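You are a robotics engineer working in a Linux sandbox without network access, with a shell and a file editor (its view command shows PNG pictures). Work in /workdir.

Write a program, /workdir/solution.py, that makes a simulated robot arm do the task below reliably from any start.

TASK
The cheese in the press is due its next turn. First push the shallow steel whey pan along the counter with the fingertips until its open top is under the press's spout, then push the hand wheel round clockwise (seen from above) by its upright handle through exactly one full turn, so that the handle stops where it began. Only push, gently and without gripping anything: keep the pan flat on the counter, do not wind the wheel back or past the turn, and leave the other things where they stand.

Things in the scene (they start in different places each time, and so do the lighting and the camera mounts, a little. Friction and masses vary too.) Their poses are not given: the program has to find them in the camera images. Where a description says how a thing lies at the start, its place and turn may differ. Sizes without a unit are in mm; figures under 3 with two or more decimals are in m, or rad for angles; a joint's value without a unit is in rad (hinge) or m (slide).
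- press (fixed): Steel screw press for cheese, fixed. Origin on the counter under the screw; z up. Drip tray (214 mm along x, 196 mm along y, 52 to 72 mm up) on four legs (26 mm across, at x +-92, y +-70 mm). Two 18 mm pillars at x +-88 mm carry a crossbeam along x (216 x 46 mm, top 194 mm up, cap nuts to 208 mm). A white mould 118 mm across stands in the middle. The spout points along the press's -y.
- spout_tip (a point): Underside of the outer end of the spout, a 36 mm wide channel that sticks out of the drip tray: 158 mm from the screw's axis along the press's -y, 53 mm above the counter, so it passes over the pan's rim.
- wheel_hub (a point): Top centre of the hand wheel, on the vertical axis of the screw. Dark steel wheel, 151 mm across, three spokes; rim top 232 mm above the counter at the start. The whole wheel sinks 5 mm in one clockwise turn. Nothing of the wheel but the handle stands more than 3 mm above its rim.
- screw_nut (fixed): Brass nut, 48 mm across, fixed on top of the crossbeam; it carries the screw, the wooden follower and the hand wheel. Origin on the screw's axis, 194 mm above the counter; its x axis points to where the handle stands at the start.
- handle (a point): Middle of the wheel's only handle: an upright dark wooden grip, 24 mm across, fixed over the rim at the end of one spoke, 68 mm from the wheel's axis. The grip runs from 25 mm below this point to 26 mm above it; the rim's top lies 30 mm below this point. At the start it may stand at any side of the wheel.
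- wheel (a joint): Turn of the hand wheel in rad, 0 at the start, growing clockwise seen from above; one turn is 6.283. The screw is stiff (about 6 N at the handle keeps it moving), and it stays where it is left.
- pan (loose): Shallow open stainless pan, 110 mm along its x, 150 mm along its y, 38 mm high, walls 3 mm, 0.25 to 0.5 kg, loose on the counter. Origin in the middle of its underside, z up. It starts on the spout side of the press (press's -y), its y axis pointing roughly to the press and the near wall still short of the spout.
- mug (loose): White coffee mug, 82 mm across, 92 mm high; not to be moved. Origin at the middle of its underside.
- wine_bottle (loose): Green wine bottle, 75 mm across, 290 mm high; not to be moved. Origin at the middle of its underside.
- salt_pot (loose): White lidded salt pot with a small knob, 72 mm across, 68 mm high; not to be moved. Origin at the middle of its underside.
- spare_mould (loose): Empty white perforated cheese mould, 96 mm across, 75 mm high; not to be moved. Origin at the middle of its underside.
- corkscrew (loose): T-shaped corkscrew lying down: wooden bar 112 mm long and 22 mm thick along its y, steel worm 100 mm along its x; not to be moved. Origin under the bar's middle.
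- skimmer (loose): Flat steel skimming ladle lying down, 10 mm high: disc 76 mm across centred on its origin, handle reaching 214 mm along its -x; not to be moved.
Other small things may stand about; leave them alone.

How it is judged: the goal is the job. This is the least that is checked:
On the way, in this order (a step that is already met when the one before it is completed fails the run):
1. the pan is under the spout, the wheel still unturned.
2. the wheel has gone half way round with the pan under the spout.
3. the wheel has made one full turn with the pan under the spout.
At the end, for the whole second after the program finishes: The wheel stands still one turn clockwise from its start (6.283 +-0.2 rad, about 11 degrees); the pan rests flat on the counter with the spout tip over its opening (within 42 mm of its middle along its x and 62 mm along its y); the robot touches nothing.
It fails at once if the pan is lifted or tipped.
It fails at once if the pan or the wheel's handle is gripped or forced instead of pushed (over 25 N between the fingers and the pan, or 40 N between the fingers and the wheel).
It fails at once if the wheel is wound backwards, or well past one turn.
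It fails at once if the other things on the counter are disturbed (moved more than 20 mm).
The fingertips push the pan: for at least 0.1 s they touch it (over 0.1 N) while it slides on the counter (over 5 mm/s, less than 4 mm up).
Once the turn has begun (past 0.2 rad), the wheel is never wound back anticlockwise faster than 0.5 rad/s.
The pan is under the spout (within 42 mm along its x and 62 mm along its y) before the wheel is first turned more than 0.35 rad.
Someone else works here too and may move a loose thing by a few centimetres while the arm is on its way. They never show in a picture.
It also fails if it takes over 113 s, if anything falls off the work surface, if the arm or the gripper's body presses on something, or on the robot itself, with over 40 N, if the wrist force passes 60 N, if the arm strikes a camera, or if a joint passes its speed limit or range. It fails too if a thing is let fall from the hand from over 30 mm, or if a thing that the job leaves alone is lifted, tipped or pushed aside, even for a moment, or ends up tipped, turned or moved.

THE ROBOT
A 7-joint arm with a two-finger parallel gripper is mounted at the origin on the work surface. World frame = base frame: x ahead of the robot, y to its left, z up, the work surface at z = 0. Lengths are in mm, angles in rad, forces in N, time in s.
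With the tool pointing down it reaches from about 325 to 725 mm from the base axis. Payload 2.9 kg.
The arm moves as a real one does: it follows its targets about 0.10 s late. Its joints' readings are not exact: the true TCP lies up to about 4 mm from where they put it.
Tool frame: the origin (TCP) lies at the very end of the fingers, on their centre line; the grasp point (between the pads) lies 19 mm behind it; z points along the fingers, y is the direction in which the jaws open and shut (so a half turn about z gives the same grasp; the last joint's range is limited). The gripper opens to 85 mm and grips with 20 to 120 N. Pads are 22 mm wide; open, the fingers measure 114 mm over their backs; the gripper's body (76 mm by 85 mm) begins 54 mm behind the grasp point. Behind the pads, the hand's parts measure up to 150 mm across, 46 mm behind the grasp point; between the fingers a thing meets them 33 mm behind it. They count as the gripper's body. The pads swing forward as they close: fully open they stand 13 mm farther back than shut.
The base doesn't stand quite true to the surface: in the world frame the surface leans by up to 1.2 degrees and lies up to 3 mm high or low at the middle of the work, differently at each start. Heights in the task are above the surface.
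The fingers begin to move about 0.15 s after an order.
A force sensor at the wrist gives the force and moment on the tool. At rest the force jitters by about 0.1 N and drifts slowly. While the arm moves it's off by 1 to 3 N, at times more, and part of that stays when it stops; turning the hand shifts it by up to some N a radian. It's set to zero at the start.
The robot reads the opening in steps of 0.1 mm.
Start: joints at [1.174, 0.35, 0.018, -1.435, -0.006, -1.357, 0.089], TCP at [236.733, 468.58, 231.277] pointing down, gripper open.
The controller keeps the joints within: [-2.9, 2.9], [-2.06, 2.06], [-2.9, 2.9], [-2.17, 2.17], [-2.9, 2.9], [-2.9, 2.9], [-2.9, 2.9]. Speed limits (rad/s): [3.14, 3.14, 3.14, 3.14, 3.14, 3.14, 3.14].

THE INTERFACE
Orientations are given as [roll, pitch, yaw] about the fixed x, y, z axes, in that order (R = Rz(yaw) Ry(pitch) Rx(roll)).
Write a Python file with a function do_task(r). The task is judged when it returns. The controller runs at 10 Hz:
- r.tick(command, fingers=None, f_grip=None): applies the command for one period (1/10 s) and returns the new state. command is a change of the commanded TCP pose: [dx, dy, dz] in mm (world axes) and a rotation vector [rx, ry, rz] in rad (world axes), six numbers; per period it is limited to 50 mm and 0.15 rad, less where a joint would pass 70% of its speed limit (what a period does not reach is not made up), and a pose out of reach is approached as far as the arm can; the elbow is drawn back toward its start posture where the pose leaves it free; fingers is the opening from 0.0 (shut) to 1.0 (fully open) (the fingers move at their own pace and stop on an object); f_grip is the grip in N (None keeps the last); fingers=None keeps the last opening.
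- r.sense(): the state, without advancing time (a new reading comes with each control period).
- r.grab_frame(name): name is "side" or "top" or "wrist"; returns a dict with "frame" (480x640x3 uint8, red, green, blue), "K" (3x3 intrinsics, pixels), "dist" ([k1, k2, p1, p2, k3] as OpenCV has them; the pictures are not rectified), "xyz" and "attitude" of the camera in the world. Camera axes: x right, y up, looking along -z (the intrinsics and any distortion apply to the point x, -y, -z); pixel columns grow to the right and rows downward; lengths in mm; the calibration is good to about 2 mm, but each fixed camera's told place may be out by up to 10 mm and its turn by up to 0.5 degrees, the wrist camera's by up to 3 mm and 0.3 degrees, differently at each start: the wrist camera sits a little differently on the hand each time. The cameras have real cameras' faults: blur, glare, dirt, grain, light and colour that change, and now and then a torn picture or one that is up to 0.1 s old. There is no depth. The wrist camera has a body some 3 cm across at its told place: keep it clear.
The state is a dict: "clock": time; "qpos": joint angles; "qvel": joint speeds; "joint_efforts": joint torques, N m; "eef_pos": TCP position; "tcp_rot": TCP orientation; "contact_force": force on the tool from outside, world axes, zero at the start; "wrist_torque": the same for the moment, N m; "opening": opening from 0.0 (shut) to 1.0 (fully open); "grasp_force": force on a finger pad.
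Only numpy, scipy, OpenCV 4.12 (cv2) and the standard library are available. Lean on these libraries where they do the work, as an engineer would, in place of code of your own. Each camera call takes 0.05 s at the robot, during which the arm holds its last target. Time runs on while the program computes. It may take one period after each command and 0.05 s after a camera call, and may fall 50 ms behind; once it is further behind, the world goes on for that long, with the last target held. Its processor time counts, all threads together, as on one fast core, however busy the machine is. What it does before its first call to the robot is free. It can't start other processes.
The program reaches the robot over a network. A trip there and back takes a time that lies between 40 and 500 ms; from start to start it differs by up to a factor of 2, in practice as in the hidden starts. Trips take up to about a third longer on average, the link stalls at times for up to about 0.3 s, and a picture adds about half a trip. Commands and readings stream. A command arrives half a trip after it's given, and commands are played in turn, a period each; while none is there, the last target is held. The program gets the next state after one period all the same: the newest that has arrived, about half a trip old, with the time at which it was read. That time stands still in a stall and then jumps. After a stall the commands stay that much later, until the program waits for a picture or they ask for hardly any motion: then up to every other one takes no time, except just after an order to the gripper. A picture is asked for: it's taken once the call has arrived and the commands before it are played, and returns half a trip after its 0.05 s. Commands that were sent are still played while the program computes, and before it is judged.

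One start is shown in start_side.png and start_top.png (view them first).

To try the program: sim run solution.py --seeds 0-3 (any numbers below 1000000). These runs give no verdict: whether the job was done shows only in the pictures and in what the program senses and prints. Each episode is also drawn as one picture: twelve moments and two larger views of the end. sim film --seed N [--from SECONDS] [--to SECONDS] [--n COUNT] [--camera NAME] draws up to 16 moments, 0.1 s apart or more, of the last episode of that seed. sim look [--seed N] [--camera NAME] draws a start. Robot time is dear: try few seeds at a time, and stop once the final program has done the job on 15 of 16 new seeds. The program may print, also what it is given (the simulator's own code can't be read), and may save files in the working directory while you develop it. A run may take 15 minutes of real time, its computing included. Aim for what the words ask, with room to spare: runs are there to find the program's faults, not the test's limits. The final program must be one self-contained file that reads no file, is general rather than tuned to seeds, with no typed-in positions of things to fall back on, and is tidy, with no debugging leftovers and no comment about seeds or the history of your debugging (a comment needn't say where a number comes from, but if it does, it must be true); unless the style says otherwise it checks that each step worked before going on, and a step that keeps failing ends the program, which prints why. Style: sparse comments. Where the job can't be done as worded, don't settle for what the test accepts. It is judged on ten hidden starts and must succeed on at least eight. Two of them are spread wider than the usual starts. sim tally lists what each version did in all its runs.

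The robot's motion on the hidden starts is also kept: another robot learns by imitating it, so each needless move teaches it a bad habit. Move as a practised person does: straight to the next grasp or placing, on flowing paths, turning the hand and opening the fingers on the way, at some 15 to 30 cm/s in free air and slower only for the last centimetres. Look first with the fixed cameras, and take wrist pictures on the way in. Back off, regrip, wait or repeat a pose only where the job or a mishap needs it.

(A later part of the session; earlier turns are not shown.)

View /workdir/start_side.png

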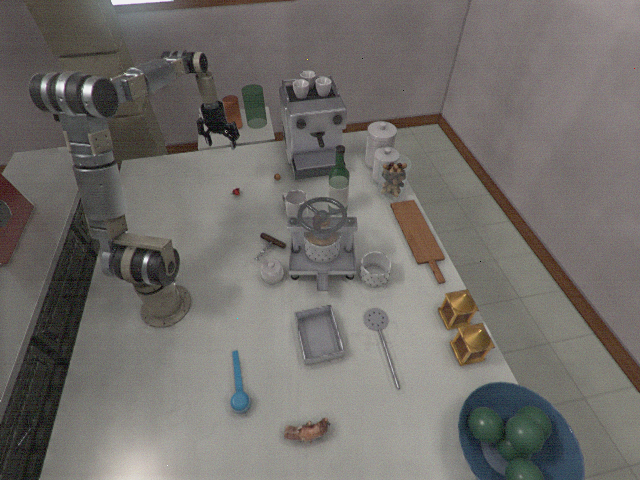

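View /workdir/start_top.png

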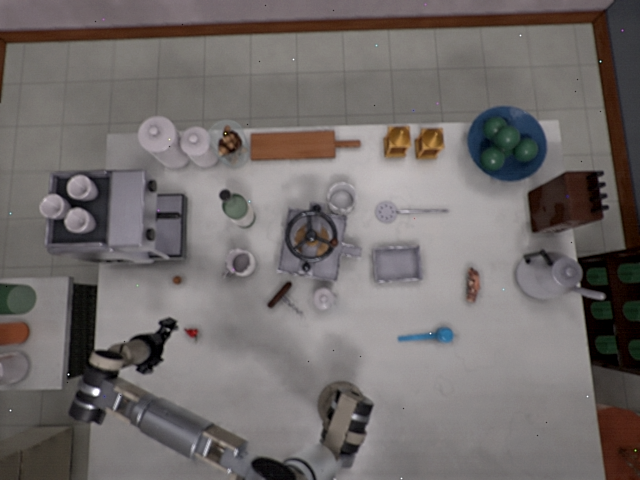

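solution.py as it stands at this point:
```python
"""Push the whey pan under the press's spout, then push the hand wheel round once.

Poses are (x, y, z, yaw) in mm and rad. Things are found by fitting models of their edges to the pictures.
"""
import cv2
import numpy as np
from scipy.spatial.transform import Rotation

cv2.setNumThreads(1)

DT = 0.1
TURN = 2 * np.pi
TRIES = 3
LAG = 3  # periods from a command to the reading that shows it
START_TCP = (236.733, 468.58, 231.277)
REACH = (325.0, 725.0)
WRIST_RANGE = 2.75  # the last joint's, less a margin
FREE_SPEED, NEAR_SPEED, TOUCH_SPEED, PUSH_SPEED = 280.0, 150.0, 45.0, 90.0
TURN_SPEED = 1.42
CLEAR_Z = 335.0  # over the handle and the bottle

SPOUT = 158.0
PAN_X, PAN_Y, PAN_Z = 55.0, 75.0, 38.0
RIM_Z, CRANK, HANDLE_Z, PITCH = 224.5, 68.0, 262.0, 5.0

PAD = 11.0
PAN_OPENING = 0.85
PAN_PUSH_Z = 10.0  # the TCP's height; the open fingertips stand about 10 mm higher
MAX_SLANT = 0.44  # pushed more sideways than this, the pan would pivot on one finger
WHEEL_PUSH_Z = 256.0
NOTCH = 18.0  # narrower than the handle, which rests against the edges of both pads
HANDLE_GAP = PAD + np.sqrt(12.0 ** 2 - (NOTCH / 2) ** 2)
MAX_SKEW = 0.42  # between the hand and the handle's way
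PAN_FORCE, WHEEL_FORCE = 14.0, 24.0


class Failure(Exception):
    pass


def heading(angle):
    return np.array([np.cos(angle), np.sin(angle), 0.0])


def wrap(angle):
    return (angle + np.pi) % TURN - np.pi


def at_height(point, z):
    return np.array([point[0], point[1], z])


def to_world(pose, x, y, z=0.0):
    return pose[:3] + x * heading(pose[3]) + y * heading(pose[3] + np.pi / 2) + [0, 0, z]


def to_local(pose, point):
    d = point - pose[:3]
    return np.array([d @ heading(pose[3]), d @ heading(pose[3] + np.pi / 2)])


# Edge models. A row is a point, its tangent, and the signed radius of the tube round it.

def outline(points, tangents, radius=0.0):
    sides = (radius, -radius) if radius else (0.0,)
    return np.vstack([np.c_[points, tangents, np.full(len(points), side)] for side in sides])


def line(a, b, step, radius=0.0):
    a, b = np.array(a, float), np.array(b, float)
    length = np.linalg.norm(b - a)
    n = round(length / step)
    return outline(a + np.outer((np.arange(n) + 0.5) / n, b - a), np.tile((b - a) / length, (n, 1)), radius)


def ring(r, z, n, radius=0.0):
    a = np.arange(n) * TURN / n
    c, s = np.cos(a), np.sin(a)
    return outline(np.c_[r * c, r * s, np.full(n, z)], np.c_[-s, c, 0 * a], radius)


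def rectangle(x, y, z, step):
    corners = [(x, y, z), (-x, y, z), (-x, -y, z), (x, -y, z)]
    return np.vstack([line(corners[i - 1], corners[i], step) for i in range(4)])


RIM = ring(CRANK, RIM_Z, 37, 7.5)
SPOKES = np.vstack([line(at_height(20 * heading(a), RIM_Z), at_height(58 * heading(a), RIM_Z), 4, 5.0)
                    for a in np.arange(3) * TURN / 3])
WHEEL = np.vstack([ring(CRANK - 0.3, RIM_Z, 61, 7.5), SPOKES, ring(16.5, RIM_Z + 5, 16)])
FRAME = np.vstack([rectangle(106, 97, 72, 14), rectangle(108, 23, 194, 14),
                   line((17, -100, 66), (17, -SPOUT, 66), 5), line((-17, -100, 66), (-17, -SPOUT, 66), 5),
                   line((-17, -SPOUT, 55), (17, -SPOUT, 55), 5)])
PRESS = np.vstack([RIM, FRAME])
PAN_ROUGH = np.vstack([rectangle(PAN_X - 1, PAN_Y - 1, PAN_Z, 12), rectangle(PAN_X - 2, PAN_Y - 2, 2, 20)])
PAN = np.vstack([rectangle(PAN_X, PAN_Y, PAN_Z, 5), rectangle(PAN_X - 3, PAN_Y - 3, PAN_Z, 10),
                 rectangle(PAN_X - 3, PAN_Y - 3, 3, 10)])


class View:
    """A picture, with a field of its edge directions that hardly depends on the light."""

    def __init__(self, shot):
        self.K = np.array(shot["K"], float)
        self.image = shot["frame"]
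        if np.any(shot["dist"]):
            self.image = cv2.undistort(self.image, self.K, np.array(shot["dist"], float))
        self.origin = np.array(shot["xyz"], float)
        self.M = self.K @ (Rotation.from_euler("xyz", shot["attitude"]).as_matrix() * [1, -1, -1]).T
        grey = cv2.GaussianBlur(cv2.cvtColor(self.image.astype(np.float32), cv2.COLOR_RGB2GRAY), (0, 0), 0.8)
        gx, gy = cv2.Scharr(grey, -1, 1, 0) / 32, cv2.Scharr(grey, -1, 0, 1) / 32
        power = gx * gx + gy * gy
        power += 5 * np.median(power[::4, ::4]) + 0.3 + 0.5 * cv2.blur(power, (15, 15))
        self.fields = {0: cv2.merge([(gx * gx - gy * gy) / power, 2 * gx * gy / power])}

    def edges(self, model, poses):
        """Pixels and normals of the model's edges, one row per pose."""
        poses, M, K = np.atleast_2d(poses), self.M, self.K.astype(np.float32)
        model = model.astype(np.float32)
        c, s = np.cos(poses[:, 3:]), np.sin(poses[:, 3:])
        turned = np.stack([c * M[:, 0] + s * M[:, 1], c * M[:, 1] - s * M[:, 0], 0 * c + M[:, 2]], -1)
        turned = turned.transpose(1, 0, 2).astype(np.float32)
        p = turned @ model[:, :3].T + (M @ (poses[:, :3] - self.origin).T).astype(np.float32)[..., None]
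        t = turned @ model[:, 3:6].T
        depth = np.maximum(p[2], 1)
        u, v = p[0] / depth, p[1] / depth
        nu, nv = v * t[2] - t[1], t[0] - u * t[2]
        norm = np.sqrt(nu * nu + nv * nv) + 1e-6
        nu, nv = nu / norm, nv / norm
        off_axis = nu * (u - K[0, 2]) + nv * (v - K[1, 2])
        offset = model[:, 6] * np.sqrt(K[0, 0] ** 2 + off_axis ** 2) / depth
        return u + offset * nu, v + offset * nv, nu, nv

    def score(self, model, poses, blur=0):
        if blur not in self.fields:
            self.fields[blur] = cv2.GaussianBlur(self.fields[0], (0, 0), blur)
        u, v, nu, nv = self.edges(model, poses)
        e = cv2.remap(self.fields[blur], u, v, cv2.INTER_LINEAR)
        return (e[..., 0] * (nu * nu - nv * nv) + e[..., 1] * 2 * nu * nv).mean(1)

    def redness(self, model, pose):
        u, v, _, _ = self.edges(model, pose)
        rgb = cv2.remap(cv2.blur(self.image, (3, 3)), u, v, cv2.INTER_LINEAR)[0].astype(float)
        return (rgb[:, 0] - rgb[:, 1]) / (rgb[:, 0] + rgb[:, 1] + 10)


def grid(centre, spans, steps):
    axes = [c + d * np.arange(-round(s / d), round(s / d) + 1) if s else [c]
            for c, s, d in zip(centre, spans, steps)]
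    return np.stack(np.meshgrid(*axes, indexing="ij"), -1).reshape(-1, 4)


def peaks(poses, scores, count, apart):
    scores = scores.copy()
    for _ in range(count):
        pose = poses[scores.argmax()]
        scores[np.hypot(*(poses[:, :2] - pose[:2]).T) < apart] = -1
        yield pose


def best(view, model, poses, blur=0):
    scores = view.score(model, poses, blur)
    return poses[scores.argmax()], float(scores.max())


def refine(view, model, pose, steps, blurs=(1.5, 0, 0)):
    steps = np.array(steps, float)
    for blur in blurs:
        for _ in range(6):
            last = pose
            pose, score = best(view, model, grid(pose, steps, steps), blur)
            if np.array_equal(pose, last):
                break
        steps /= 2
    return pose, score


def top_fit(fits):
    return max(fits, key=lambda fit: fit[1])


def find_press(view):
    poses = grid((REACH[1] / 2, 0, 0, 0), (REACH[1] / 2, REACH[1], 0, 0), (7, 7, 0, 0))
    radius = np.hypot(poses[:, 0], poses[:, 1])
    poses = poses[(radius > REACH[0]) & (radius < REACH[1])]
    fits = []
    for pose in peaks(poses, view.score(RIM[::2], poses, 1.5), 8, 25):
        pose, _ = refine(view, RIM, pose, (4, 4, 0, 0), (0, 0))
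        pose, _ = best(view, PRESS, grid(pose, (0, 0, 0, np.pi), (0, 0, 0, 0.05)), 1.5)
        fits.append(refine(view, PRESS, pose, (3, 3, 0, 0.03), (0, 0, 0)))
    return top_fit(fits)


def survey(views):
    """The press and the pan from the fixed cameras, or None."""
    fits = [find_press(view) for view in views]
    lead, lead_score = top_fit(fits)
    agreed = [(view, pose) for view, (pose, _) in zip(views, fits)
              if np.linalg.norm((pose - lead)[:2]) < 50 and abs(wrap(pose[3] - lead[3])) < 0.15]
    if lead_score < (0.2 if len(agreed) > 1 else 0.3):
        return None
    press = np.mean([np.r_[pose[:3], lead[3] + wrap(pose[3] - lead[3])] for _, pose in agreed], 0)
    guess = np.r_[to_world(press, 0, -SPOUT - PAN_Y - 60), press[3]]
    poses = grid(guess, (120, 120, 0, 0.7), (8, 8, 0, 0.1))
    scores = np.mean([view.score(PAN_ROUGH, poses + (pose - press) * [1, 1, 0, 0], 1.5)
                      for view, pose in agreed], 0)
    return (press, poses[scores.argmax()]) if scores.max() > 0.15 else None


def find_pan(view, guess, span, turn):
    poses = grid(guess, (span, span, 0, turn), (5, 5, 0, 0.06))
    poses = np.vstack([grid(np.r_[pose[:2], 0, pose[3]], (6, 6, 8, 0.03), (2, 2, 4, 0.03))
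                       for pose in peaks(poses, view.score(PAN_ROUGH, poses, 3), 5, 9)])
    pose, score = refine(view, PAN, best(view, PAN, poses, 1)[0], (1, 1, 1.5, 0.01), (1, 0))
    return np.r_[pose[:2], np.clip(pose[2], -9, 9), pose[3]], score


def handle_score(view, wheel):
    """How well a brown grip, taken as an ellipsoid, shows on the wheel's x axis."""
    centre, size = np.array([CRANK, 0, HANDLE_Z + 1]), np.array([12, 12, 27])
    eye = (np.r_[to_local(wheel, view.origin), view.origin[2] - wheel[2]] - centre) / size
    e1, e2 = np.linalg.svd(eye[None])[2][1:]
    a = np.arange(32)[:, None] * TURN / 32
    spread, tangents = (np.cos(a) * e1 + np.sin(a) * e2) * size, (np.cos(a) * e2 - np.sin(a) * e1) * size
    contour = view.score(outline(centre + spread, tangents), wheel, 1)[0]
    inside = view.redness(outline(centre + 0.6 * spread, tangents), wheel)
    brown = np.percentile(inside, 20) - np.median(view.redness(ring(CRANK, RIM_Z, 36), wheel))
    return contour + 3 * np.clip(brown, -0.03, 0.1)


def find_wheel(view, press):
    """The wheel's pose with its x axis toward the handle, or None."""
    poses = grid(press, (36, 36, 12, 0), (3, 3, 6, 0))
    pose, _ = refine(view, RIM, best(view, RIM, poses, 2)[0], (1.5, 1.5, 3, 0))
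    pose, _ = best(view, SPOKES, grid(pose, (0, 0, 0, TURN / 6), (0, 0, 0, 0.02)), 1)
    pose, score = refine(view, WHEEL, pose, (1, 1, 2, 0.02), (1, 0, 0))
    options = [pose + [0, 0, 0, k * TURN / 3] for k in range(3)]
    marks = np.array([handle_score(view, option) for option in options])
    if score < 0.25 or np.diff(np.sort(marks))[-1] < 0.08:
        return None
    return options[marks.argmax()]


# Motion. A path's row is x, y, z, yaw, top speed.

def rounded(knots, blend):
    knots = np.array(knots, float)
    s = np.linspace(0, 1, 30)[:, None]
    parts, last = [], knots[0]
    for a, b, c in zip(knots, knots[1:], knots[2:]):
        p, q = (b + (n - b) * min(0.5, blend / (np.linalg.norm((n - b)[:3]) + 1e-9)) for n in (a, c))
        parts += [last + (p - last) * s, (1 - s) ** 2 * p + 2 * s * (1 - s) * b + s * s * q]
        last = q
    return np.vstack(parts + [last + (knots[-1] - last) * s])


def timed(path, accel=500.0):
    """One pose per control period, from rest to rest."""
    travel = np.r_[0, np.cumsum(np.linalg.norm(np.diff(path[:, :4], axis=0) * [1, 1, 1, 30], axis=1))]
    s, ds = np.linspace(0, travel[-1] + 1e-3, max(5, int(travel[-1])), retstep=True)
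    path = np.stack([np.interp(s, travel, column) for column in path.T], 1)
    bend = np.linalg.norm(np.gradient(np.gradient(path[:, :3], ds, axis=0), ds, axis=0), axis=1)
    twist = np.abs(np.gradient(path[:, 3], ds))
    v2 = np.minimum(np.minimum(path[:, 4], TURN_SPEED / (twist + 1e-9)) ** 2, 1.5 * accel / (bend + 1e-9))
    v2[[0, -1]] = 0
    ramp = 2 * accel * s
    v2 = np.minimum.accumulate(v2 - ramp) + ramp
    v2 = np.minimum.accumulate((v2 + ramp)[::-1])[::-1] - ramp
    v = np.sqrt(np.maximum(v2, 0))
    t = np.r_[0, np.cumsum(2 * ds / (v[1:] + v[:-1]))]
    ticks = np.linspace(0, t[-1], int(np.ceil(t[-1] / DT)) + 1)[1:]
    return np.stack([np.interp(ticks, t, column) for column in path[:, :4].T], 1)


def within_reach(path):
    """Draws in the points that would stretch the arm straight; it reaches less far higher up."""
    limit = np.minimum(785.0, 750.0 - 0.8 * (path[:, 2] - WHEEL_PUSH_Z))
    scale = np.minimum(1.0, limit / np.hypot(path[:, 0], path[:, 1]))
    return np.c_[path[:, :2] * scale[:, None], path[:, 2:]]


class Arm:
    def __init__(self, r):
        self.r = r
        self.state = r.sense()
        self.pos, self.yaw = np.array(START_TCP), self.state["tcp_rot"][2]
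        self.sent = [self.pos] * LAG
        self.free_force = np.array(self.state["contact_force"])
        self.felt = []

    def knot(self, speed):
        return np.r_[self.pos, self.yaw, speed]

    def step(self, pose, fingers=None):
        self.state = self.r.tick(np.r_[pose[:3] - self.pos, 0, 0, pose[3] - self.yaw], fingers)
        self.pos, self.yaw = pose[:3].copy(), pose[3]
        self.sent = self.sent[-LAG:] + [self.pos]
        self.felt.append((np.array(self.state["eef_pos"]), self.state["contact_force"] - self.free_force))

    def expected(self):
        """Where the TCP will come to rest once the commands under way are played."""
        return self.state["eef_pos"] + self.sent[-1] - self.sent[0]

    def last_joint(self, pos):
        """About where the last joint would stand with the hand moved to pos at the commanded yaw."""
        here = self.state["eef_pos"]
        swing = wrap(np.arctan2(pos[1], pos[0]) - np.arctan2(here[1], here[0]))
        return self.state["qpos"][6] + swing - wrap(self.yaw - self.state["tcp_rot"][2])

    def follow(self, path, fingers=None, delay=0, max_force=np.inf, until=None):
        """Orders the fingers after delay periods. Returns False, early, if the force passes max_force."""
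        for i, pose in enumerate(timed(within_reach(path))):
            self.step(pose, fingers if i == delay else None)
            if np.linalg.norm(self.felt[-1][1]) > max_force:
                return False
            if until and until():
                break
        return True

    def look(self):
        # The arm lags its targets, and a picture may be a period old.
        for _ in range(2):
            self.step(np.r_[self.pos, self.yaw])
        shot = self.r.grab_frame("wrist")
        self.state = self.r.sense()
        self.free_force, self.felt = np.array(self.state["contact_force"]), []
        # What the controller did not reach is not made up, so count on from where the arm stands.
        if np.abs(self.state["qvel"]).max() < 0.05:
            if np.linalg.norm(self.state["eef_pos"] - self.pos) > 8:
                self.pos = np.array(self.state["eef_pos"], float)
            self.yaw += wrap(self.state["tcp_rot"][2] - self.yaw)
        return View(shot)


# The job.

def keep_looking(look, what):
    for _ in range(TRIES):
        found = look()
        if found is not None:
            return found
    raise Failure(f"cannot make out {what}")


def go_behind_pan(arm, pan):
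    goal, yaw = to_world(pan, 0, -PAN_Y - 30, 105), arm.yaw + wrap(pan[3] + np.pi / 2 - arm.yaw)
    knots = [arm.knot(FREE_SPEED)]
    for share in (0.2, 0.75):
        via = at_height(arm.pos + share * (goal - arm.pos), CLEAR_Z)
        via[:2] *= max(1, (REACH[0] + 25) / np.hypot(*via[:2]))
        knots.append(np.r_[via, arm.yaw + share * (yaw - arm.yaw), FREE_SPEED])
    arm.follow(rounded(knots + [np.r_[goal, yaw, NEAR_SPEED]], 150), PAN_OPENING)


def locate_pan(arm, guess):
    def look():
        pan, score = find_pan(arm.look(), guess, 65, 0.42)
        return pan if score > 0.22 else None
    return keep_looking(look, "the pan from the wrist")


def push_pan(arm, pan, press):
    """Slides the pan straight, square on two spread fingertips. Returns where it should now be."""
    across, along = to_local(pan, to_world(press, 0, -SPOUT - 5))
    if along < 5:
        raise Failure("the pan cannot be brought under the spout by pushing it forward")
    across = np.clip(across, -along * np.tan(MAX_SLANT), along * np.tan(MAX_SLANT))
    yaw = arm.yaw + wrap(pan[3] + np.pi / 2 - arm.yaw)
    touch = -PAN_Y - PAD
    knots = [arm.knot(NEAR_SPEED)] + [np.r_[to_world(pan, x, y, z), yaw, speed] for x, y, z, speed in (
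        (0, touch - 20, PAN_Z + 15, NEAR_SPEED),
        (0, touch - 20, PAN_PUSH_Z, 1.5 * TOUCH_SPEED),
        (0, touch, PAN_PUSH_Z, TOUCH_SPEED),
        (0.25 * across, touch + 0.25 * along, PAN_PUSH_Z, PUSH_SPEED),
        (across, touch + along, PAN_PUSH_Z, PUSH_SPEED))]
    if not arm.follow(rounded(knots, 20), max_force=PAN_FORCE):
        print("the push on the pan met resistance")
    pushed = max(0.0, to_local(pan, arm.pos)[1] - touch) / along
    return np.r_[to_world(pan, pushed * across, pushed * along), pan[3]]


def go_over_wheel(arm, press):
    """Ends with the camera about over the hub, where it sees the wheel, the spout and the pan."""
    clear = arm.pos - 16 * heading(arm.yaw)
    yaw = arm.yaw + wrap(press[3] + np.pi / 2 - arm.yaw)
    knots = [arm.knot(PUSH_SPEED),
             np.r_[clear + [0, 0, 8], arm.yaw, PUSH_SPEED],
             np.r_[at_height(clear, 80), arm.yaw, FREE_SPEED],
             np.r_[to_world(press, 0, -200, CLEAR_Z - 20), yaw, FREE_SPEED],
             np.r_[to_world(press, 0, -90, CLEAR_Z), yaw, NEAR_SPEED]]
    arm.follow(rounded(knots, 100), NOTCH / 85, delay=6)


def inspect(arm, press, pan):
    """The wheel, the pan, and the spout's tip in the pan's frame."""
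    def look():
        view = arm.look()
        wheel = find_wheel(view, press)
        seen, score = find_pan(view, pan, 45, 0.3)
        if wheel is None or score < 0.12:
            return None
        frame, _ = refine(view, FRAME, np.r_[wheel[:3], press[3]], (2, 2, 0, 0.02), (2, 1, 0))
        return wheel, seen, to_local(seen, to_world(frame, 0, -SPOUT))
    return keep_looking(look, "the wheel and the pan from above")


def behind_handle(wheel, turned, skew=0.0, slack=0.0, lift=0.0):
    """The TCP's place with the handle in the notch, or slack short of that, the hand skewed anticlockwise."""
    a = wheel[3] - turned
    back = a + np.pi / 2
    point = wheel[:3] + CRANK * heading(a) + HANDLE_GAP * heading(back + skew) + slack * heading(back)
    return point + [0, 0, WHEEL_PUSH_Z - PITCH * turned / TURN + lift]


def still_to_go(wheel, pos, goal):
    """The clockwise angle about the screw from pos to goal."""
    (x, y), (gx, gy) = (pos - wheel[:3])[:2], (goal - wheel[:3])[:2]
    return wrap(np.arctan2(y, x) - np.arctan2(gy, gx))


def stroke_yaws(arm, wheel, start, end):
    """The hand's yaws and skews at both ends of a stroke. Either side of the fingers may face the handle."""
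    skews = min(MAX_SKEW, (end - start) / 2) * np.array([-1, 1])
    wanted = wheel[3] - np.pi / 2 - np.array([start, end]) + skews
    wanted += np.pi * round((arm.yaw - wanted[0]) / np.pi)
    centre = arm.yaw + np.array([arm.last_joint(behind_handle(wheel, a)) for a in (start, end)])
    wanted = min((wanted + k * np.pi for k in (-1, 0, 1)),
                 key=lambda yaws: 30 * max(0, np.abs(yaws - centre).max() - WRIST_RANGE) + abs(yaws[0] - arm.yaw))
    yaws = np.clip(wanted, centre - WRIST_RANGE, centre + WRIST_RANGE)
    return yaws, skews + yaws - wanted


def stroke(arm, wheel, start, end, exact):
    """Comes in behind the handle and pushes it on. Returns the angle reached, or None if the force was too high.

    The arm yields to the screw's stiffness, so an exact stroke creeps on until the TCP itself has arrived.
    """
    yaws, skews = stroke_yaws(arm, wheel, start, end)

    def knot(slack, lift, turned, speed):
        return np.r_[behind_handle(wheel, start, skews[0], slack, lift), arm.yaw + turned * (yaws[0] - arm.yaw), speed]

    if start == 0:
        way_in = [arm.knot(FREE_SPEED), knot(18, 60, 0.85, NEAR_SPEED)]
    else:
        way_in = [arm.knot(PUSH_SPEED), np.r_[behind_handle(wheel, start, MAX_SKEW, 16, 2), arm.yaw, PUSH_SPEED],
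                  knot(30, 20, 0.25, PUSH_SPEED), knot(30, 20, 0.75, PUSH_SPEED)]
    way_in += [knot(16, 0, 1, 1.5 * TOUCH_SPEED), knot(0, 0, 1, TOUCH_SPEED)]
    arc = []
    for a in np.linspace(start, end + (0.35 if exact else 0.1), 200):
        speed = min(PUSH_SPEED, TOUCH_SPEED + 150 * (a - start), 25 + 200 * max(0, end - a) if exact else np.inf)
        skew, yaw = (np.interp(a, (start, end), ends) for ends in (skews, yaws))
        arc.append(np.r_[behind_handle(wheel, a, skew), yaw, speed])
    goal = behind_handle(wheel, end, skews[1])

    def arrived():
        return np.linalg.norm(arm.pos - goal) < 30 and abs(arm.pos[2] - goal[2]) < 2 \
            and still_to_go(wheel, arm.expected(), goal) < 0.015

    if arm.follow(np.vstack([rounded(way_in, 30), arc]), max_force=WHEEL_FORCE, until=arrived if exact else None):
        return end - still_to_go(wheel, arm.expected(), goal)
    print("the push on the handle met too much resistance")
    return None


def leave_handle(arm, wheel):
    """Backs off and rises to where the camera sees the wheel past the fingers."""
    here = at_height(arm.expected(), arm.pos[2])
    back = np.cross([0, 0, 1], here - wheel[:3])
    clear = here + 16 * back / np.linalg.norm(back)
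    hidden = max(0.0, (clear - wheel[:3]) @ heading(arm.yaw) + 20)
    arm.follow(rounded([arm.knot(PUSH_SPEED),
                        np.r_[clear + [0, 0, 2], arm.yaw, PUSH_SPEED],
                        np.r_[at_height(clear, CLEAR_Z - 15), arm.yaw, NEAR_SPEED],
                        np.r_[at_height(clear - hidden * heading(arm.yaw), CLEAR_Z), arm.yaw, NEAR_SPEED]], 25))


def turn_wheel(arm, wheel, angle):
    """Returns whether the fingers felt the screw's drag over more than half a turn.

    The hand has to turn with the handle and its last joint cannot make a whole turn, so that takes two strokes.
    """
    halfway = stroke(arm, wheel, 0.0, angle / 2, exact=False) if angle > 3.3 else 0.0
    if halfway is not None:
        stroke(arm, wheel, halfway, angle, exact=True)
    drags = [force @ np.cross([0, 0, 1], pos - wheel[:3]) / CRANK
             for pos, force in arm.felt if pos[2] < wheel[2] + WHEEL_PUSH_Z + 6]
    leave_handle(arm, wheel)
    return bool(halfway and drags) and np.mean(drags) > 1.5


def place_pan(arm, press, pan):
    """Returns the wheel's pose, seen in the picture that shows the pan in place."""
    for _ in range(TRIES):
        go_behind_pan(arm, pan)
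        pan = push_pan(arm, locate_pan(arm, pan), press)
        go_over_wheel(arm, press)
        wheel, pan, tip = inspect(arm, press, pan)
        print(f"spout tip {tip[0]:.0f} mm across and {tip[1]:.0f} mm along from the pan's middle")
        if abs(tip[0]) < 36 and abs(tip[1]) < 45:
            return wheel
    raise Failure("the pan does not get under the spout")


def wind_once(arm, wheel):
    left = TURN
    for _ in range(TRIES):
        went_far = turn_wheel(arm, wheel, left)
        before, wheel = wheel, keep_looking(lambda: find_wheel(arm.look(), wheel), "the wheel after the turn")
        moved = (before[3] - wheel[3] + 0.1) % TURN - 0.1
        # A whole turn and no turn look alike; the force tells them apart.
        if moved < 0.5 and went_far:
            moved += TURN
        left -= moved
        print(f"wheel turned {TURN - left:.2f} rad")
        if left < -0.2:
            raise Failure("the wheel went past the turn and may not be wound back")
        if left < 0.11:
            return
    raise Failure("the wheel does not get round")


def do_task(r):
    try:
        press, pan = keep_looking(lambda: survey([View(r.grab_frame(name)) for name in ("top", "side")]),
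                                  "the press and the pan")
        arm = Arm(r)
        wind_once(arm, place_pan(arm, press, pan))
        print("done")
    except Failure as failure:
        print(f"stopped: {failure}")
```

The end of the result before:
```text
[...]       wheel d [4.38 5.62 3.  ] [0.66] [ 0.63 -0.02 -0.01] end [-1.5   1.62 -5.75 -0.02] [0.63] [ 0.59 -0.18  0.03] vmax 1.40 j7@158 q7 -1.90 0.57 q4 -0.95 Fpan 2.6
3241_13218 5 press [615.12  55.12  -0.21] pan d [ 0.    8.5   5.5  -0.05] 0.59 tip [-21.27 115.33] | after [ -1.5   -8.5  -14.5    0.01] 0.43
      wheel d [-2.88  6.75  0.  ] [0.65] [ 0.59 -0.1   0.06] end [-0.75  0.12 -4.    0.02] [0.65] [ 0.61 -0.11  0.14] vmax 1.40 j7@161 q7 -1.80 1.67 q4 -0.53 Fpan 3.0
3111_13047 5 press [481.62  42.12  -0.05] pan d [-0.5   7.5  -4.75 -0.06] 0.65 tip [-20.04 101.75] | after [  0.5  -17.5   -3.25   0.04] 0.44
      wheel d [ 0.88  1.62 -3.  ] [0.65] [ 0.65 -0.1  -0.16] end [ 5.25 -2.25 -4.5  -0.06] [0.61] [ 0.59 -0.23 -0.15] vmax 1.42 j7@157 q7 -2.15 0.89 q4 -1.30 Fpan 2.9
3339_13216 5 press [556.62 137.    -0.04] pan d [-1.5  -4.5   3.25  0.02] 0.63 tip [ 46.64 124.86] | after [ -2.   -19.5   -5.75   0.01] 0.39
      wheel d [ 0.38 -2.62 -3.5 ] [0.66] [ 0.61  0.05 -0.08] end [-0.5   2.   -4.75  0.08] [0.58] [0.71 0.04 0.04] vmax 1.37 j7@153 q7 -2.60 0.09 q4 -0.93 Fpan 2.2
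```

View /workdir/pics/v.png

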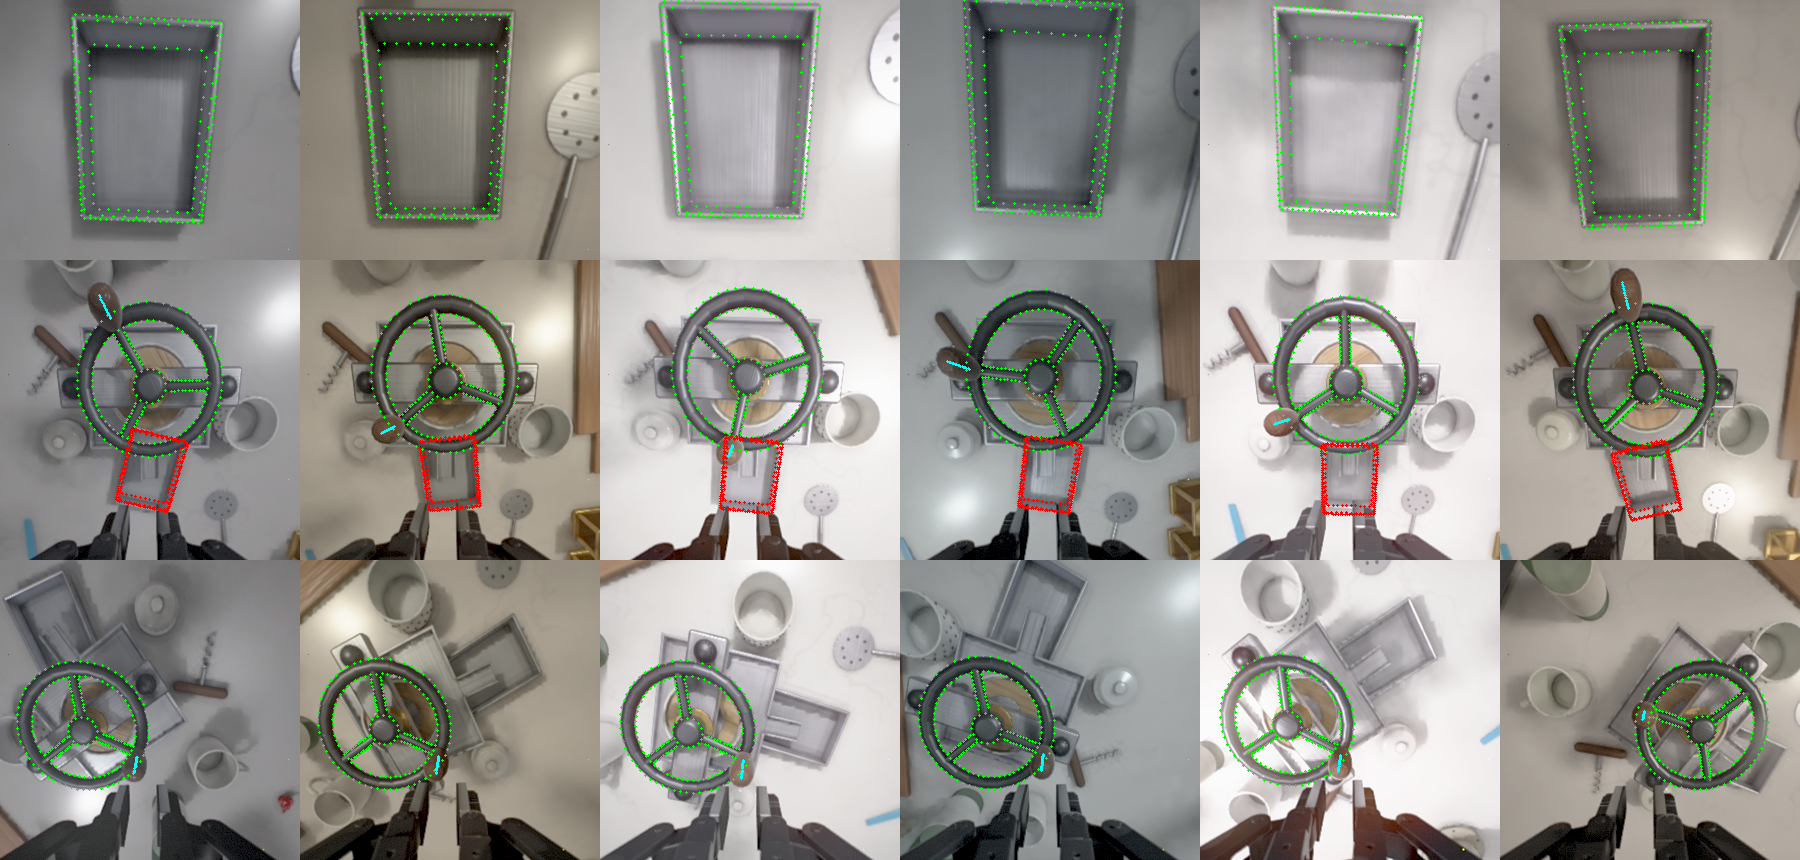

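```bash
cd /workdir; python3 - <<'E'
import glob,pickle,numpy as np
np.set_printoptions(suppress=True,precision=2,linewidth=200)
for f in sorted(glob.glob('data/r*.pkl')):
    d=pickle.load(open(f,'rb')); L=d['log']
    c=np.array([l[0] for l in L]); t=np.array([l[1]['clock'] for l in L]); q=np.array([l[1]['qpos'] for l in L])
    v=np.abs(np.diff(q,axis=0))/np.maximum(np.diff(t),.05)[:,None]
    print(f,'%.3f'%np.abs(c[:,5]).max(),'%.1f'%np.linalg.norm(c[:,:3],axis=1).max(),v.max(0),v.argmax(0),'stalls',np.where(np.diff(t)<.03)[0])
d=pickle.load(open('data/r3111_13047.pkl','rb')); L=d['log']
for i in list(range(95,104))+list(range(138,166)): print(i,'%.2f'%L[i][1]['clock'],L[i][0][[0,1,2,5]],L[i][1]['qvel'],L[i][1]['qpos'])
E
```

```text
data/r3111_13047.pkl 0.141 28.0 [0.63 0.37 0.31 0.52 0.14 0.62 1.41] [ 26   7  19 103  27  85 156] stalls [193 194]
data/r3196_12930.pkl 0.142 27.9 [0.59 0.36 0.34 0.48 0.14 0.67 1.78] [ 26   7  19  85  29  84 105] stalls [38]
data/r3202_13285.pkl 0.141 27.4 [0.62 0.4  0.36 0.55 0.24 0.67 1.39] [ 29  30  20  85  30  84 158] stalls [ 61 113 114]
data/r3241_13218.pkl 0.142 27.4 [0.63 0.33 0.36 0.54 0.27 0.64 1.39] [ 25   7 148  86 149  86 161] stalls [14]
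data/r3339_13216.pkl 0.141 27.6 [0.56 0.31 0.34 0.39 0.18 0.59 1.37] [ 21  82 151  87 151  86 153] stalls []
data/r3624_13116.pkl 0.140 28.0 [0.59 0.33 0.29 0.51 0.19 0.62 1.37] [ 23 194 147 101 146  84 158] stalls [61]
95 10.89 [0. 0. 0. 0.] [ 0.15 -0.02  0.06  0.02 -0.01 -0.04  0.21] [-0.07  0.21  0.05 -1.35 -0.01 -1.58 -1.54]
96 10.99 [0. 0. 0. 0.] [ 0.09 -0.    0.02  0.01 -0.   -0.02  0.1 ] [-0.06  0.21  0.05 -1.35 -0.01 -1.59 -1.53]
97 11.54 [-1.98  1.09 -0.98  0.  ] [-0.   -0.   -0.01 -0.   -0.    0.    0.  ] [-0.05  0.21  0.05 -1.34 -0.01 -1.59 -1.52]
98 11.64 [-5.86  3.22 -2.91  0.01] [ 0.    0.   -0.01  0.   -0.    0.    0.  ] [-0.05  0.21  0.05 -1.34 -0.01 -1.59 -1.52]
99 11.74 [-9.79  5.38 -4.86  0.02] [ 0.02 -0.   -0.01 -0.    0.   -0.    0.  ] [-0.05  0.21  0.05 -1.34 -0.01 -1.59 -1.52]
100 11.83 [-12.97   7.16  -7.78   0.03] [ 0.04 -0.09 -0.01 -0.13 -0.01  0.1  -0.06] [-0.05  0.21  0.05 -1.35 -0.01 -1.58 -1.52]
101 11.93 [ -9.31   5.27 -12.13   0.02] [ 0.08 -0.18 -0.02 -0.33  0.    0.13 -0.1 ] [-0.04  0.19  0.05 -1.37 -0.01 -1.57 -1.53]
102 12.03 [ -3.96   2.4  -12.69   0.01] [ 0.12 -0.27 -0.02 -0.47  0.    0.2  -0.15] [-0.03  0.17  0.05 -1.41 -0.01 -1.56 -1.54]
103 12.13 [ -0.97   0.76 -11.37   0.01] [ 0.18 -0.27 -0.03 -0.54  0.    0.28 -0.15] [-0.01  0.14  0.04 -1.47 -0.01 -1.53 -1.56]
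138 15.64 [-1.33  2.07  0.23  0.  ] [-0.08  0.12 -0.06  0.16  0.06 -0.04  0.49] [ 0.31  0.37 -0.07 -1.36  0.03 -1.41  0.84]
139 15.73 [-3.9   6.06  0.66  0.  ] [-0.1   0.06 -0.    0.08  0.07 -0.03  0.15] [ 0.3   0.38 -0.07 -1.35  0.03 -1.42  0.87]
140 15.84 [-3.88  7.67  1.7   0.03] [-0.02  0.   -0.01  0.   -0.01  0.01  0.03] [ 0.3   0.38 -0.07 -1.35  0.03 -1.42  0.88]
141 15.93 [-0.92  7.2   3.81  0.11] [-0.01 -0.    0.02 -0.   -0.01 -0.    0.1 ] [ 0.3   0.38 -0.07 -1.35  0.03 -1.42  0.88]
142 16.04 [1.09 5.64 4.46 0.14] [-0.06 -0.06  0.1  -0.03 -0.04  0.01 -0.  ] [ 0.29  0.38 -0.07 -1.35  0.03 -1.42  0.89]
143 16.14 [1.34 3.93 3.59 0.14] [ 0.01 -0.09  0.3   0.01 -0.07  0.   -0.55] [ 0.3   0.37 -0.05 -1.35  0.02 -1.42  0.87]
144 16.24 [0.88 2.57 2.35 0.14] [ 0.07 -0.04  0.26 -0.   -0.1  -0.11 -1.02] [ 0.3   0.37 -0.03 -1.35  0.01 -1.42  0.79]
145 16.34 [0.58 1.7  1.55 0.14] [-0.12 -0.01  0.25  0.09 -0.13 -0.11 -1.23] [ 0.3   0.37 -0.   -1.35  0.   -1.43  0.67]
146 16.43 [0.37 1.07 0.98 0.14] [-0.12 -0.01  0.26  0.07 -0.09 -0.09 -1.29] [ 0.29  0.36  0.02 -1.34 -0.01 -1.44  0.56]
147 16.54 [0.2  0.6  0.55 0.14] [-0.13 -0.02  0.24  0.04 -0.08 -0.06 -1.33] [ 0.27  0.36  0.05 -1.33 -0.01 -1.45  0.41]
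148 16.63 [0.08 0.23 0.21 0.14] [-0.13 -0.02  0.22  0.01 -0.08 -0.04 -1.35] [ 0.26  0.36  0.07 -1.33 -0.02 -1.45  0.29]
149 16.74 [ 0.04 -0.05 -0.09  0.14] [-0.13 -0.02  0.21  0.   -0.07 -0.02 -1.33] [ 0.25  0.36  0.1  -1.33 -0.03 -1.46  0.14]
150 16.84 [ 0.15 -0.27 -0.44  0.14] [-0.13 -0.02  0.19  0.   -0.07 -0.01 -1.34] [ 0.23  0.36  0.12 -1.33 -0.04 -1.46  0.01]
151 16.94 [ 0.29 -0.53 -0.87  0.14] [-0.13 -0.03  0.18 -0.   -0.06  0.   -1.35] [ 0.22  0.35  0.13 -1.33 -0.04 -1.46 -0.13]
152 17.02 [ 0.48 -0.88 -1.43  0.14] [-0.13 -0.03  0.18 -0.01 -0.06  0.01 -1.35] [ 0.21  0.35  0.15 -1.33 -0.05 -1.46 -0.24]
153 17.14 [ 0.74 -1.34 -2.19  0.14] [-0.12 -0.02  0.16 -0.04 -0.05  0.   -1.36] [ 0.19  0.35  0.17 -1.33 -0.05 -1.46 -0.4 ]
154 17.23 [ 1.13 -2.04 -3.33  0.14] [-0.13 -0.01  0.15 -0.05 -0.05  0.   -1.39] [ 0.18  0.35  0.18 -1.34 -0.06 -1.46 -0.53]
155 17.34 [ 1.7  -3.07 -4.69  0.14] [-0.13 -0.01  0.14 -0.06 -0.05  0.04 -1.38] [ 0.17  0.35  0.2  -1.34 -0.06 -1.46 -0.68]
156 17.44 [ 2.16 -3.91 -4.15  0.12] [-0.13  0.    0.13 -0.07 -0.04  0.07 -1.39] [ 0.16  0.35  0.21 -1.35 -0.07 -1.45 -0.81]
157 17.53 [ 2.6  -4.71 -2.48  0.07] [-0.14  0.    0.12 -0.08 -0.04  0.09 -1.42] [ 0.14  0.35  0.22 -1.36 -0.07 -1.44 -0.94]
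158 17.63 [ 2.67 -4.83 -0.32  0.01] [-0.14 -0.    0.1  -0.08 -0.04  0.09 -1.33] [ 0.13  0.35  0.24 -1.37 -0.08 -1.43 -1.08]
159 17.74 [ 2.35 -4.23 -0.   -0.  ] [-0.11  0.01  0.04 -0.02 -0.03  0.06 -1.01] [ 0.12  0.35  0.24 -1.37 -0.08 -1.43 -1.21]
160 17.84 [ 2.75 -3.76 -0.04 -0.04] [-0.08  0.04  0.   -0.   -0.    0.02 -0.51] [ 0.11  0.35  0.25 -1.37 -0.08 -1.42 -1.29]
161 17.94 [ 3.08 -4.67 -0.06 -0.06] [-0.02  0.06 -0.06  0.01  0.01 -0.01 -0.17] [ 0.1   0.35  0.24 -1.37 -0.08 -1.42 -1.32]
162 18.02 [ 3.26 -5.93 -0.07 -0.07] [-0.02  0.07 -0.13  0.1  -0.    0.    0.  ] [ 0.1   0.36  0.24 -1.37 -0.08 -1.42 -1.33]
163 18.14 [ 3.2  -7.47 -0.09 -0.08] [ 0.02  0.08 -0.09  0.12  0.09 -0.11  0.34] [ 0.1   0.37  0.22 -1.35 -0.08 -1.43 -1.29]
164 18.24 [ 2.47 -8.16 -0.09 -0.09] [ 0.01  0.08 -0.17  0.12  0.03  0.03  0.46] [ 0.1   0.38  0.21 -1.34 -0.07 -1.43 -1.25]
165 18.34 [ 1.53 -8.39 -0.09 -0.09] [ 0.01  0.08 -0.18  0.12  0.06 -0.02  0.56] [ 0.1   0.39  0.19 -1.33 -0.07 -1.43 -1.2 ]
```

```bash
cd /workdir; cat > dev/comp.py <<'E'
import sys,glob,pickle,os; sys.path.insert(0,'.')
from solution import *
np.set_printoptions(suppress=True,precision=2,linewidth=220)
for f in sorted(glob.glob('data/r*.pkl'),key=os.path.getmtime)[-int(sys.argv[1]):]:
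    d=pickle.load(open(f,'rb')); sh=d['shots']; L=d['log']
    p,q=survey([View(s[2]) for s in sh[:2]]); w=find_wheel(View(sh[3][2]),p)
    cmd=np.array(START_TCP)+np.cumsum([l[0][:3] for l in L],0)
    A=[];b=[]; con=[];was=False; Fr=[]
    for i in range(sh[3][1],sh[4][1]):
        s=L[i][1]; e=s['eef_pos']; on=s['grasp_force']>1.5
        if on and not was and all(L[j][1]['grasp_force']<=1.5 for j in range(i-8,i)):
            r=(e-w[:3])[:2]; c=(cmd[i-4]-w[:3])[:2]; con.append(np.hypot(*r)-np.hypot(*c))
        was=on
        if not on: continue
        az=np.cross([0,0,1],e); az/=np.linalg.norm(az); ra=np.cross(az,[0,0,1])
        t=-np.cross([0,0,1],e-w[:3]); t/=np.linalg.norm(t)
        if np.linalg.norm(cmd[i]-cmd[i-3])<24: continue
        err=cmd[i-3]-e
        A.append([t@az,0,1,0]);b.append(err@az);A.append([0,t@ra,0,1]);b.append(err@ra)
    g=[l[1]['grasp_force'] for l in L]
    print(f[6:-4],'r %.0f'%np.hypot(*w[:2]),np.linalg.lstsq(np.array(A),np.array(b),rcond=None)[0],'radial error at contact',np.array(con),'max pad force %.1f'%max(g))
E
OMP_NUM_THREADS=1 python3 dev/comp.py 6
```

```text
3196_12930 r 480 [11.98  4.93  1.71 -0.56] radial error at contact [-0.12  3.93] max pad force 5.9
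3624_13116 r 599 [ 6.68  1.71 -0.45  0.16] radial error at contact [3.77 5.52] max pad force 9.0
3202_13285 r 569 [17.29 11.72 -2.08  0.5 ] radial error at contact [-0.31  2.41] max pad force 8.1
3241_13218 r 615 [ 4.79  0.75 -1.27 -0.02] radial error at contact [ 0.97 -0.58] max pad force 9.0
3111_13047 r 484 [ 8.53  6.38  3.15 -0.2 ] radial error at contact [2.95 1.49] max pad force 10.0
3339_13216 r 573 [ 9.3   0.3   3.17 -0.78] radial error at contact [-0.61  8.  ] max pad force 12.2
```

```bash
cd /workdir; python3 - <<'E'
s=open('solution.py').read()
def rep(a,b):
    global s
    assert a in s,a
    s=s.replace(a,b)
rep("LAG = 3  # periods from a command to the reading that shows it\n","")
rep("MAX_SKEW = 0.42  # between the hand and the handle's way\n",
"SKEWS = np.array([-0.22, 0.42])  # of the hand from the handle's way, as a half turn starts and ends\nSWAY = 5.5  # pushing the handle, the arm yields this much more sideways than along its reach\n")
rep("14.0, 24.0","14.0, 27.0")
rep("        self.sent = [self.pos] * LAG\n","        self.sent = np.tile(np.r_[self.pos, self.yaw], (10, 1))  # newest first\n        self.lag = 3.0  # periods from a command to the reading that shows it\n")
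rep(s[s.index("    def step(self"):s.index("    def last_joint")],'''    def step(self, pose, fingers=None):
        clock = self.state["clock"]
        self.state = self.r.tick(np.r_[pose[:3] - self.pos, 0, 0, pose[3] - self.yaw], fingers)
        self.pos, self.yaw = pose[:3].copy(), pose[3]
        self.sent = np.vstack([pose, self.sent[:-1]])
        self.felt.append((np.array(self.state["eef_pos"]), self.state["contact_force"] - self.free_force))
        # A stall of the link adds to the lag; a steady clockwise turn of the hand lets it be measured.
        if np.all(np.diff(self.sent[:, 3]) > 0.04):
            shown = self.yaw + wrap(self.state["tcp_rot"][2] - self.yaw)
            self.lag = np.interp(shown, self.sent[:, 3], np.arange(len(self.sent)))
        elif self.state["clock"] - clock < DT / 4:
            self.lag += 1

    def expected(self):
        """Where the TCP will come to rest once the commands under way are played."""
        played = [np.interp(self.lag, np.arange(len(self.sent)), column) for column in self.sent[:, :3].T]
        return self.state["eef_pos"] + self.pos - played

''')
rep('''self.free_force, self.felt = np.array(self.state["contact_force"]), []''','''self.free_force, self.felt, self.lag = np.array(self.state["contact_force"]), [], 3.0''')
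rep("    skews = min(MAX_SKEW, (end - start) / 2) * np.array([-1, 1])\n","    skews = SKEWS * min(1.0, end - start)\n")
rep(s[s.index("    if start == 0:"):s.index("    if arm.follow(np.vstack([rounded(way_in")],'''    if start == 0:
        way_in = [arm.knot(FREE_SPEED), knot(18, 60, 0.9, NEAR_SPEED)]
    else:
        way_in = [arm.knot(PUSH_SPEED), np.r_[behind_handle(wheel, start, SKEWS[1], 16, 2), arm.yaw, PUSH_SPEED],
                  knot(28, 18, 0.25, PUSH_SPEED), knot(28, 18, 0.85, PUSH_SPEED)]
    way_in += [knot(18, 0, 1, 1.5 * TOUCH_SPEED), knot(0, 0, 1, TOUCH_SPEED)]
    sideways = heading(np.arctan2(wheel[1], wheel[0]) + np.pi / 2)
    arc = []
    for a in np.linspace(start, end + (0.3 if exact else 0.06), 200):
        speed = min(PUSH_SPEED, TOUCH_SPEED + 150 * (a - start), 25 + 200 * max(0, end - a) if exact else np.inf)
        skew, yaw = (np.interp(a, (start, end), ends) for ends in (skews, yaws))
        sway = SWAY * min(1.0, (a - start) / 0.15) * (heading(wheel[3] - a - np.pi / 2) @ sideways)
        arc.append(np.r_[behind_handle(wheel, a, skew) + sway * sideways, yaw, speed])
    goal = behind_handle(wheel, end, skews[1])

    def arrived():
        return (np.linalg.norm(arm.pos - goal) < 35 and abs(arm.pos[2] - goal[2]) < 2
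                and still_to_go(wheel, arm.expected(), goal) < 0.025)

''')
rep("to_world(press, 0, -SPOUT - 5)","to_world(press, 0, -SPOUT)")
rep("score < 0.12","score < 0.17")
open('solution.py','w').write(s)
E
cat solution.py dev/rec.py > dev/try.py; sim run dev/try.py --seeds 25-31 | grep -v -E "drawn|printed"; export OMP_NUM_THREADS=1 OPENBLAS_NUM_THREADS=1; python3 dev/comp.py 7; python3 dev/sum.py 7
```

```text
seed 25: ran (23.18 s, 0.18 s of it while the program computed)
  peaks (forces smoothed over 0.04 s; joint_speed as a share of its limit): {'wrist_N': 14.75, 'joint_speed': 0.44}
    spout tip -2 mm across and -2 mm along from the pan's middle
    wheel turned 6.20 rad
    done
    rec 3339_13216
seed 26: ran (24.59 s, 0.6 s of it while the program computed)
  peaks (forces smoothed over 0.04 s; joint_speed as a share of its limit): {'wrist_N': 11.85, 'joint_speed': 0.46}
    spout tip 0 mm across and 14 mm along from the pan's middle
    wheel turned 6.27 rad
    done
    rec 3445_13197
seed 27: ran (24.13 s, 0.47 s of it while the program computed)
  peaks (forces smoothed over 0.04 s; joint_speed as a share of its limit): {'wrist_N': 21.13, 'joint_speed': 0.54}
    spout tip -5 mm across and 4 mm along from the pan's middle
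    wheel turned 6.23 rad
    done
    rec 3030_13211
seed 28: ran (24.3 s, 0.51 s of it while the program computed)
  peaks (forces smoothed over 0.04 s; joint_speed as a share of its limit): {'wrist_N': 16.42, 'joint_speed': 0.44}
    spout tip -3 mm across and 13 mm along from the pan's middle
    wheel turned 6.32 rad
    done
    rec 3224_13237
seed 29: ran (24.89 s, 0.5 s of it while the program computed)
  peaks (forces smoothed over 0.04 s; joint_speed as a share of its limit): {'wrist_N': 12.66, 'joint_speed': 0.49}
    spout tip 3 mm across and 19 mm along from the pan's middle
    wheel turned 6.26 rad
    done
    rec 3441_12930
seed 30: ran (24.27 s, 0.38 s of it while the program computed)
  peaks (forces smoothed over 0.04 s; joint_speed as a share of its limit): {'wrist_N': 12.96, 'joint_speed': 0.49}
    spout tip 6 mm across and 17 mm along from the pan's middle
    wheel turned 6.24 rad
    done
    rec 2997_12874
seed 31: ran (25.03 s, 0.44 s of it while the program computed)
  peaks (forces smoothed over 0.04 s; joint_speed as a share of its limit): {'wrist_N': 14.59, 'joint_speed': 0.58}
    spout tip -1 mm across and 12 mm along from the pan's middle
    wheel turned 6.21 rad
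    done
    rec 2946_13176
7 run
3339_13216 r 573 [10.26  0.54  1.21 -1.61] radial error at contact [-0.88  2.41] max pad force 8.0
3224_13237 r 509 [ 6.91 -1.33  1.88  0.78] radial error at contact [-0.03 -0.55] max pad force 8.0
3030_13211 r 528 [11.78  4.77  1.19  1.68] radial error at contact [ 0.13 -1.26] max pad force 11.6
3445_13197 r 511 [ 7.4   1.67 -0.33 -0.23] radial error at contact [-0.36  2.02] max pad force 6.9
3441_12930 r 551 [10.02 -0.04 -2.09  0.34] radial error at contact [-2.57  1.39] max pad force 7.3
2997_12874 r 478 [ 9.96  6.   -2.98 -0.83] radial error at contact [-1.32  1.24] max pad force 7.4
2946_13176 r 605 [17.21 13.12 -0.27  1.13] radial error at contact [5.71 3.64] max pad force 7.5
3339_13216 5 press [556.62 137.    -0.04] pan d [-1.5  -4.5   3.25  0.02] 0.63 tip [ 46.64 124.86] | after [ -4.    -0.5  -12.25   0.01] 0.42
      wheel d [ 0.38 -2.62 -3.5 ] [0.66] [ 0.62  0.05 -0.09] end [ 4.62 -0.75 -5.5   0.08] [0.58] [ 0.57 -0.13 -0.08] vmax 1.32 j7@154 q7 -2.58 2.73 q4 -0.94 Fpan 3.4
3224_13237 5 press [479.38 173.5    0.04] pan d [-2.   -1.5   1.75 -0.04] 0.61 tip [ 18.44 110.92] | after [  1.5  -14.    -5.25   0.  ] 0.36
      wheel d [ 0.12 -1.5  -0.75] [0.65] [ 0.57 -0.09  0.01] end [ 1.88 -4.38 -5.25 -0.04] [0.64] [0.64 0.09 0.08] vmax 1.38 j7@158 q7 -2.17 1.94 q4 -1.12 Fpan 3.0
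3030_13211 5 press [501.   163.62   0.17] pan d [-3.5   3.5  -4.    0.01] 0.63 tip [-12.63  97.43] | after [ 4.  -1.5 -5.   0. ] 0.37
      wheel d [0.25 2.5  0.5 ] [0.63] [ 0.62 -0.1  -0.07] end [-1.75 -2.62 -6.25  0.05] [0.64] [ 0.54 -0.16  0.05] vmax 1.40 j7@156 q7 -2.46 0.24 q4 -1.13 Fpan 2.8
3445_13197 5 press [502.25  42.62   0.07] pan d [ 9.5  -5.    0.75  0.01] 0.63 tip [-22.22 131.14] | after [  3.   -17.    -9.75  -0.1 ] 0.34
      wheel d [ 7.38 -1.88 -4.25] [0.62] [0.47 0.22 0.02] end [-2.38  3.38 -4.5   0.01] [0.6] [0.48 0.04 0.01] vmax 1.40 j7@159 q7 -2.43 0.29 q4 -1.20 Fpan 2.7
3441_12930 5 press [545.25  64.25  -0.04] pan d [ 2.5  -2.    8.   -0.03] 0.59 tip [ 22.78 128.32] | after [  2.   -20.5  -13.75   0.03] 0.35
      wheel d [2.25 0.12 0.  ] [0.59] [0.6  0.   0.02] end [ 0.62  3.88 -6.25  0.03] [0.53] [ 0.41  0.15 -0.07] vmax 1.50 j7@108 q7 -2.17 2.16 q4 -0.81 Fpan 3.3
2997_12874 5 press [473.38  35.     0.11] pan d [ 0.   -0.5   0.   -0.04] 0.56 tip [  6.05 119.46] | after [ -0.5  -18.    -9.     0.06] 0.34
      wheel d [ 3.38 -1.   -4.  ] [0.66] [ 0.64 -0.05 -0.02] end [-1.25  2.5  -6.    0.04] [0.65] [ 0.47 -0.08  0.04] vmax 1.42 j7@161 q7 -2.34 0.62 q4 -1.22 Fpan 3.3
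2946_13176 5 press [601.25  44.75  -0.56] pan d [ 1.5  19.   -0.75 -0.06] 0.57 tip [  8.77 120.38] | after [ -2.   -11.    -2.25  -0.02] 0.34
      wheel d [1.75 1.5  0.75] [0.68] [ 0.69  0.01 -0.04] end [-3.5  -2.5  -5.25  0.07] [0.67] [ 0.64 -0.03  0.01] vmax 1.37 j7@161 q7 -1.99 0.82 q4 -0.79 Fpan 2.4
```

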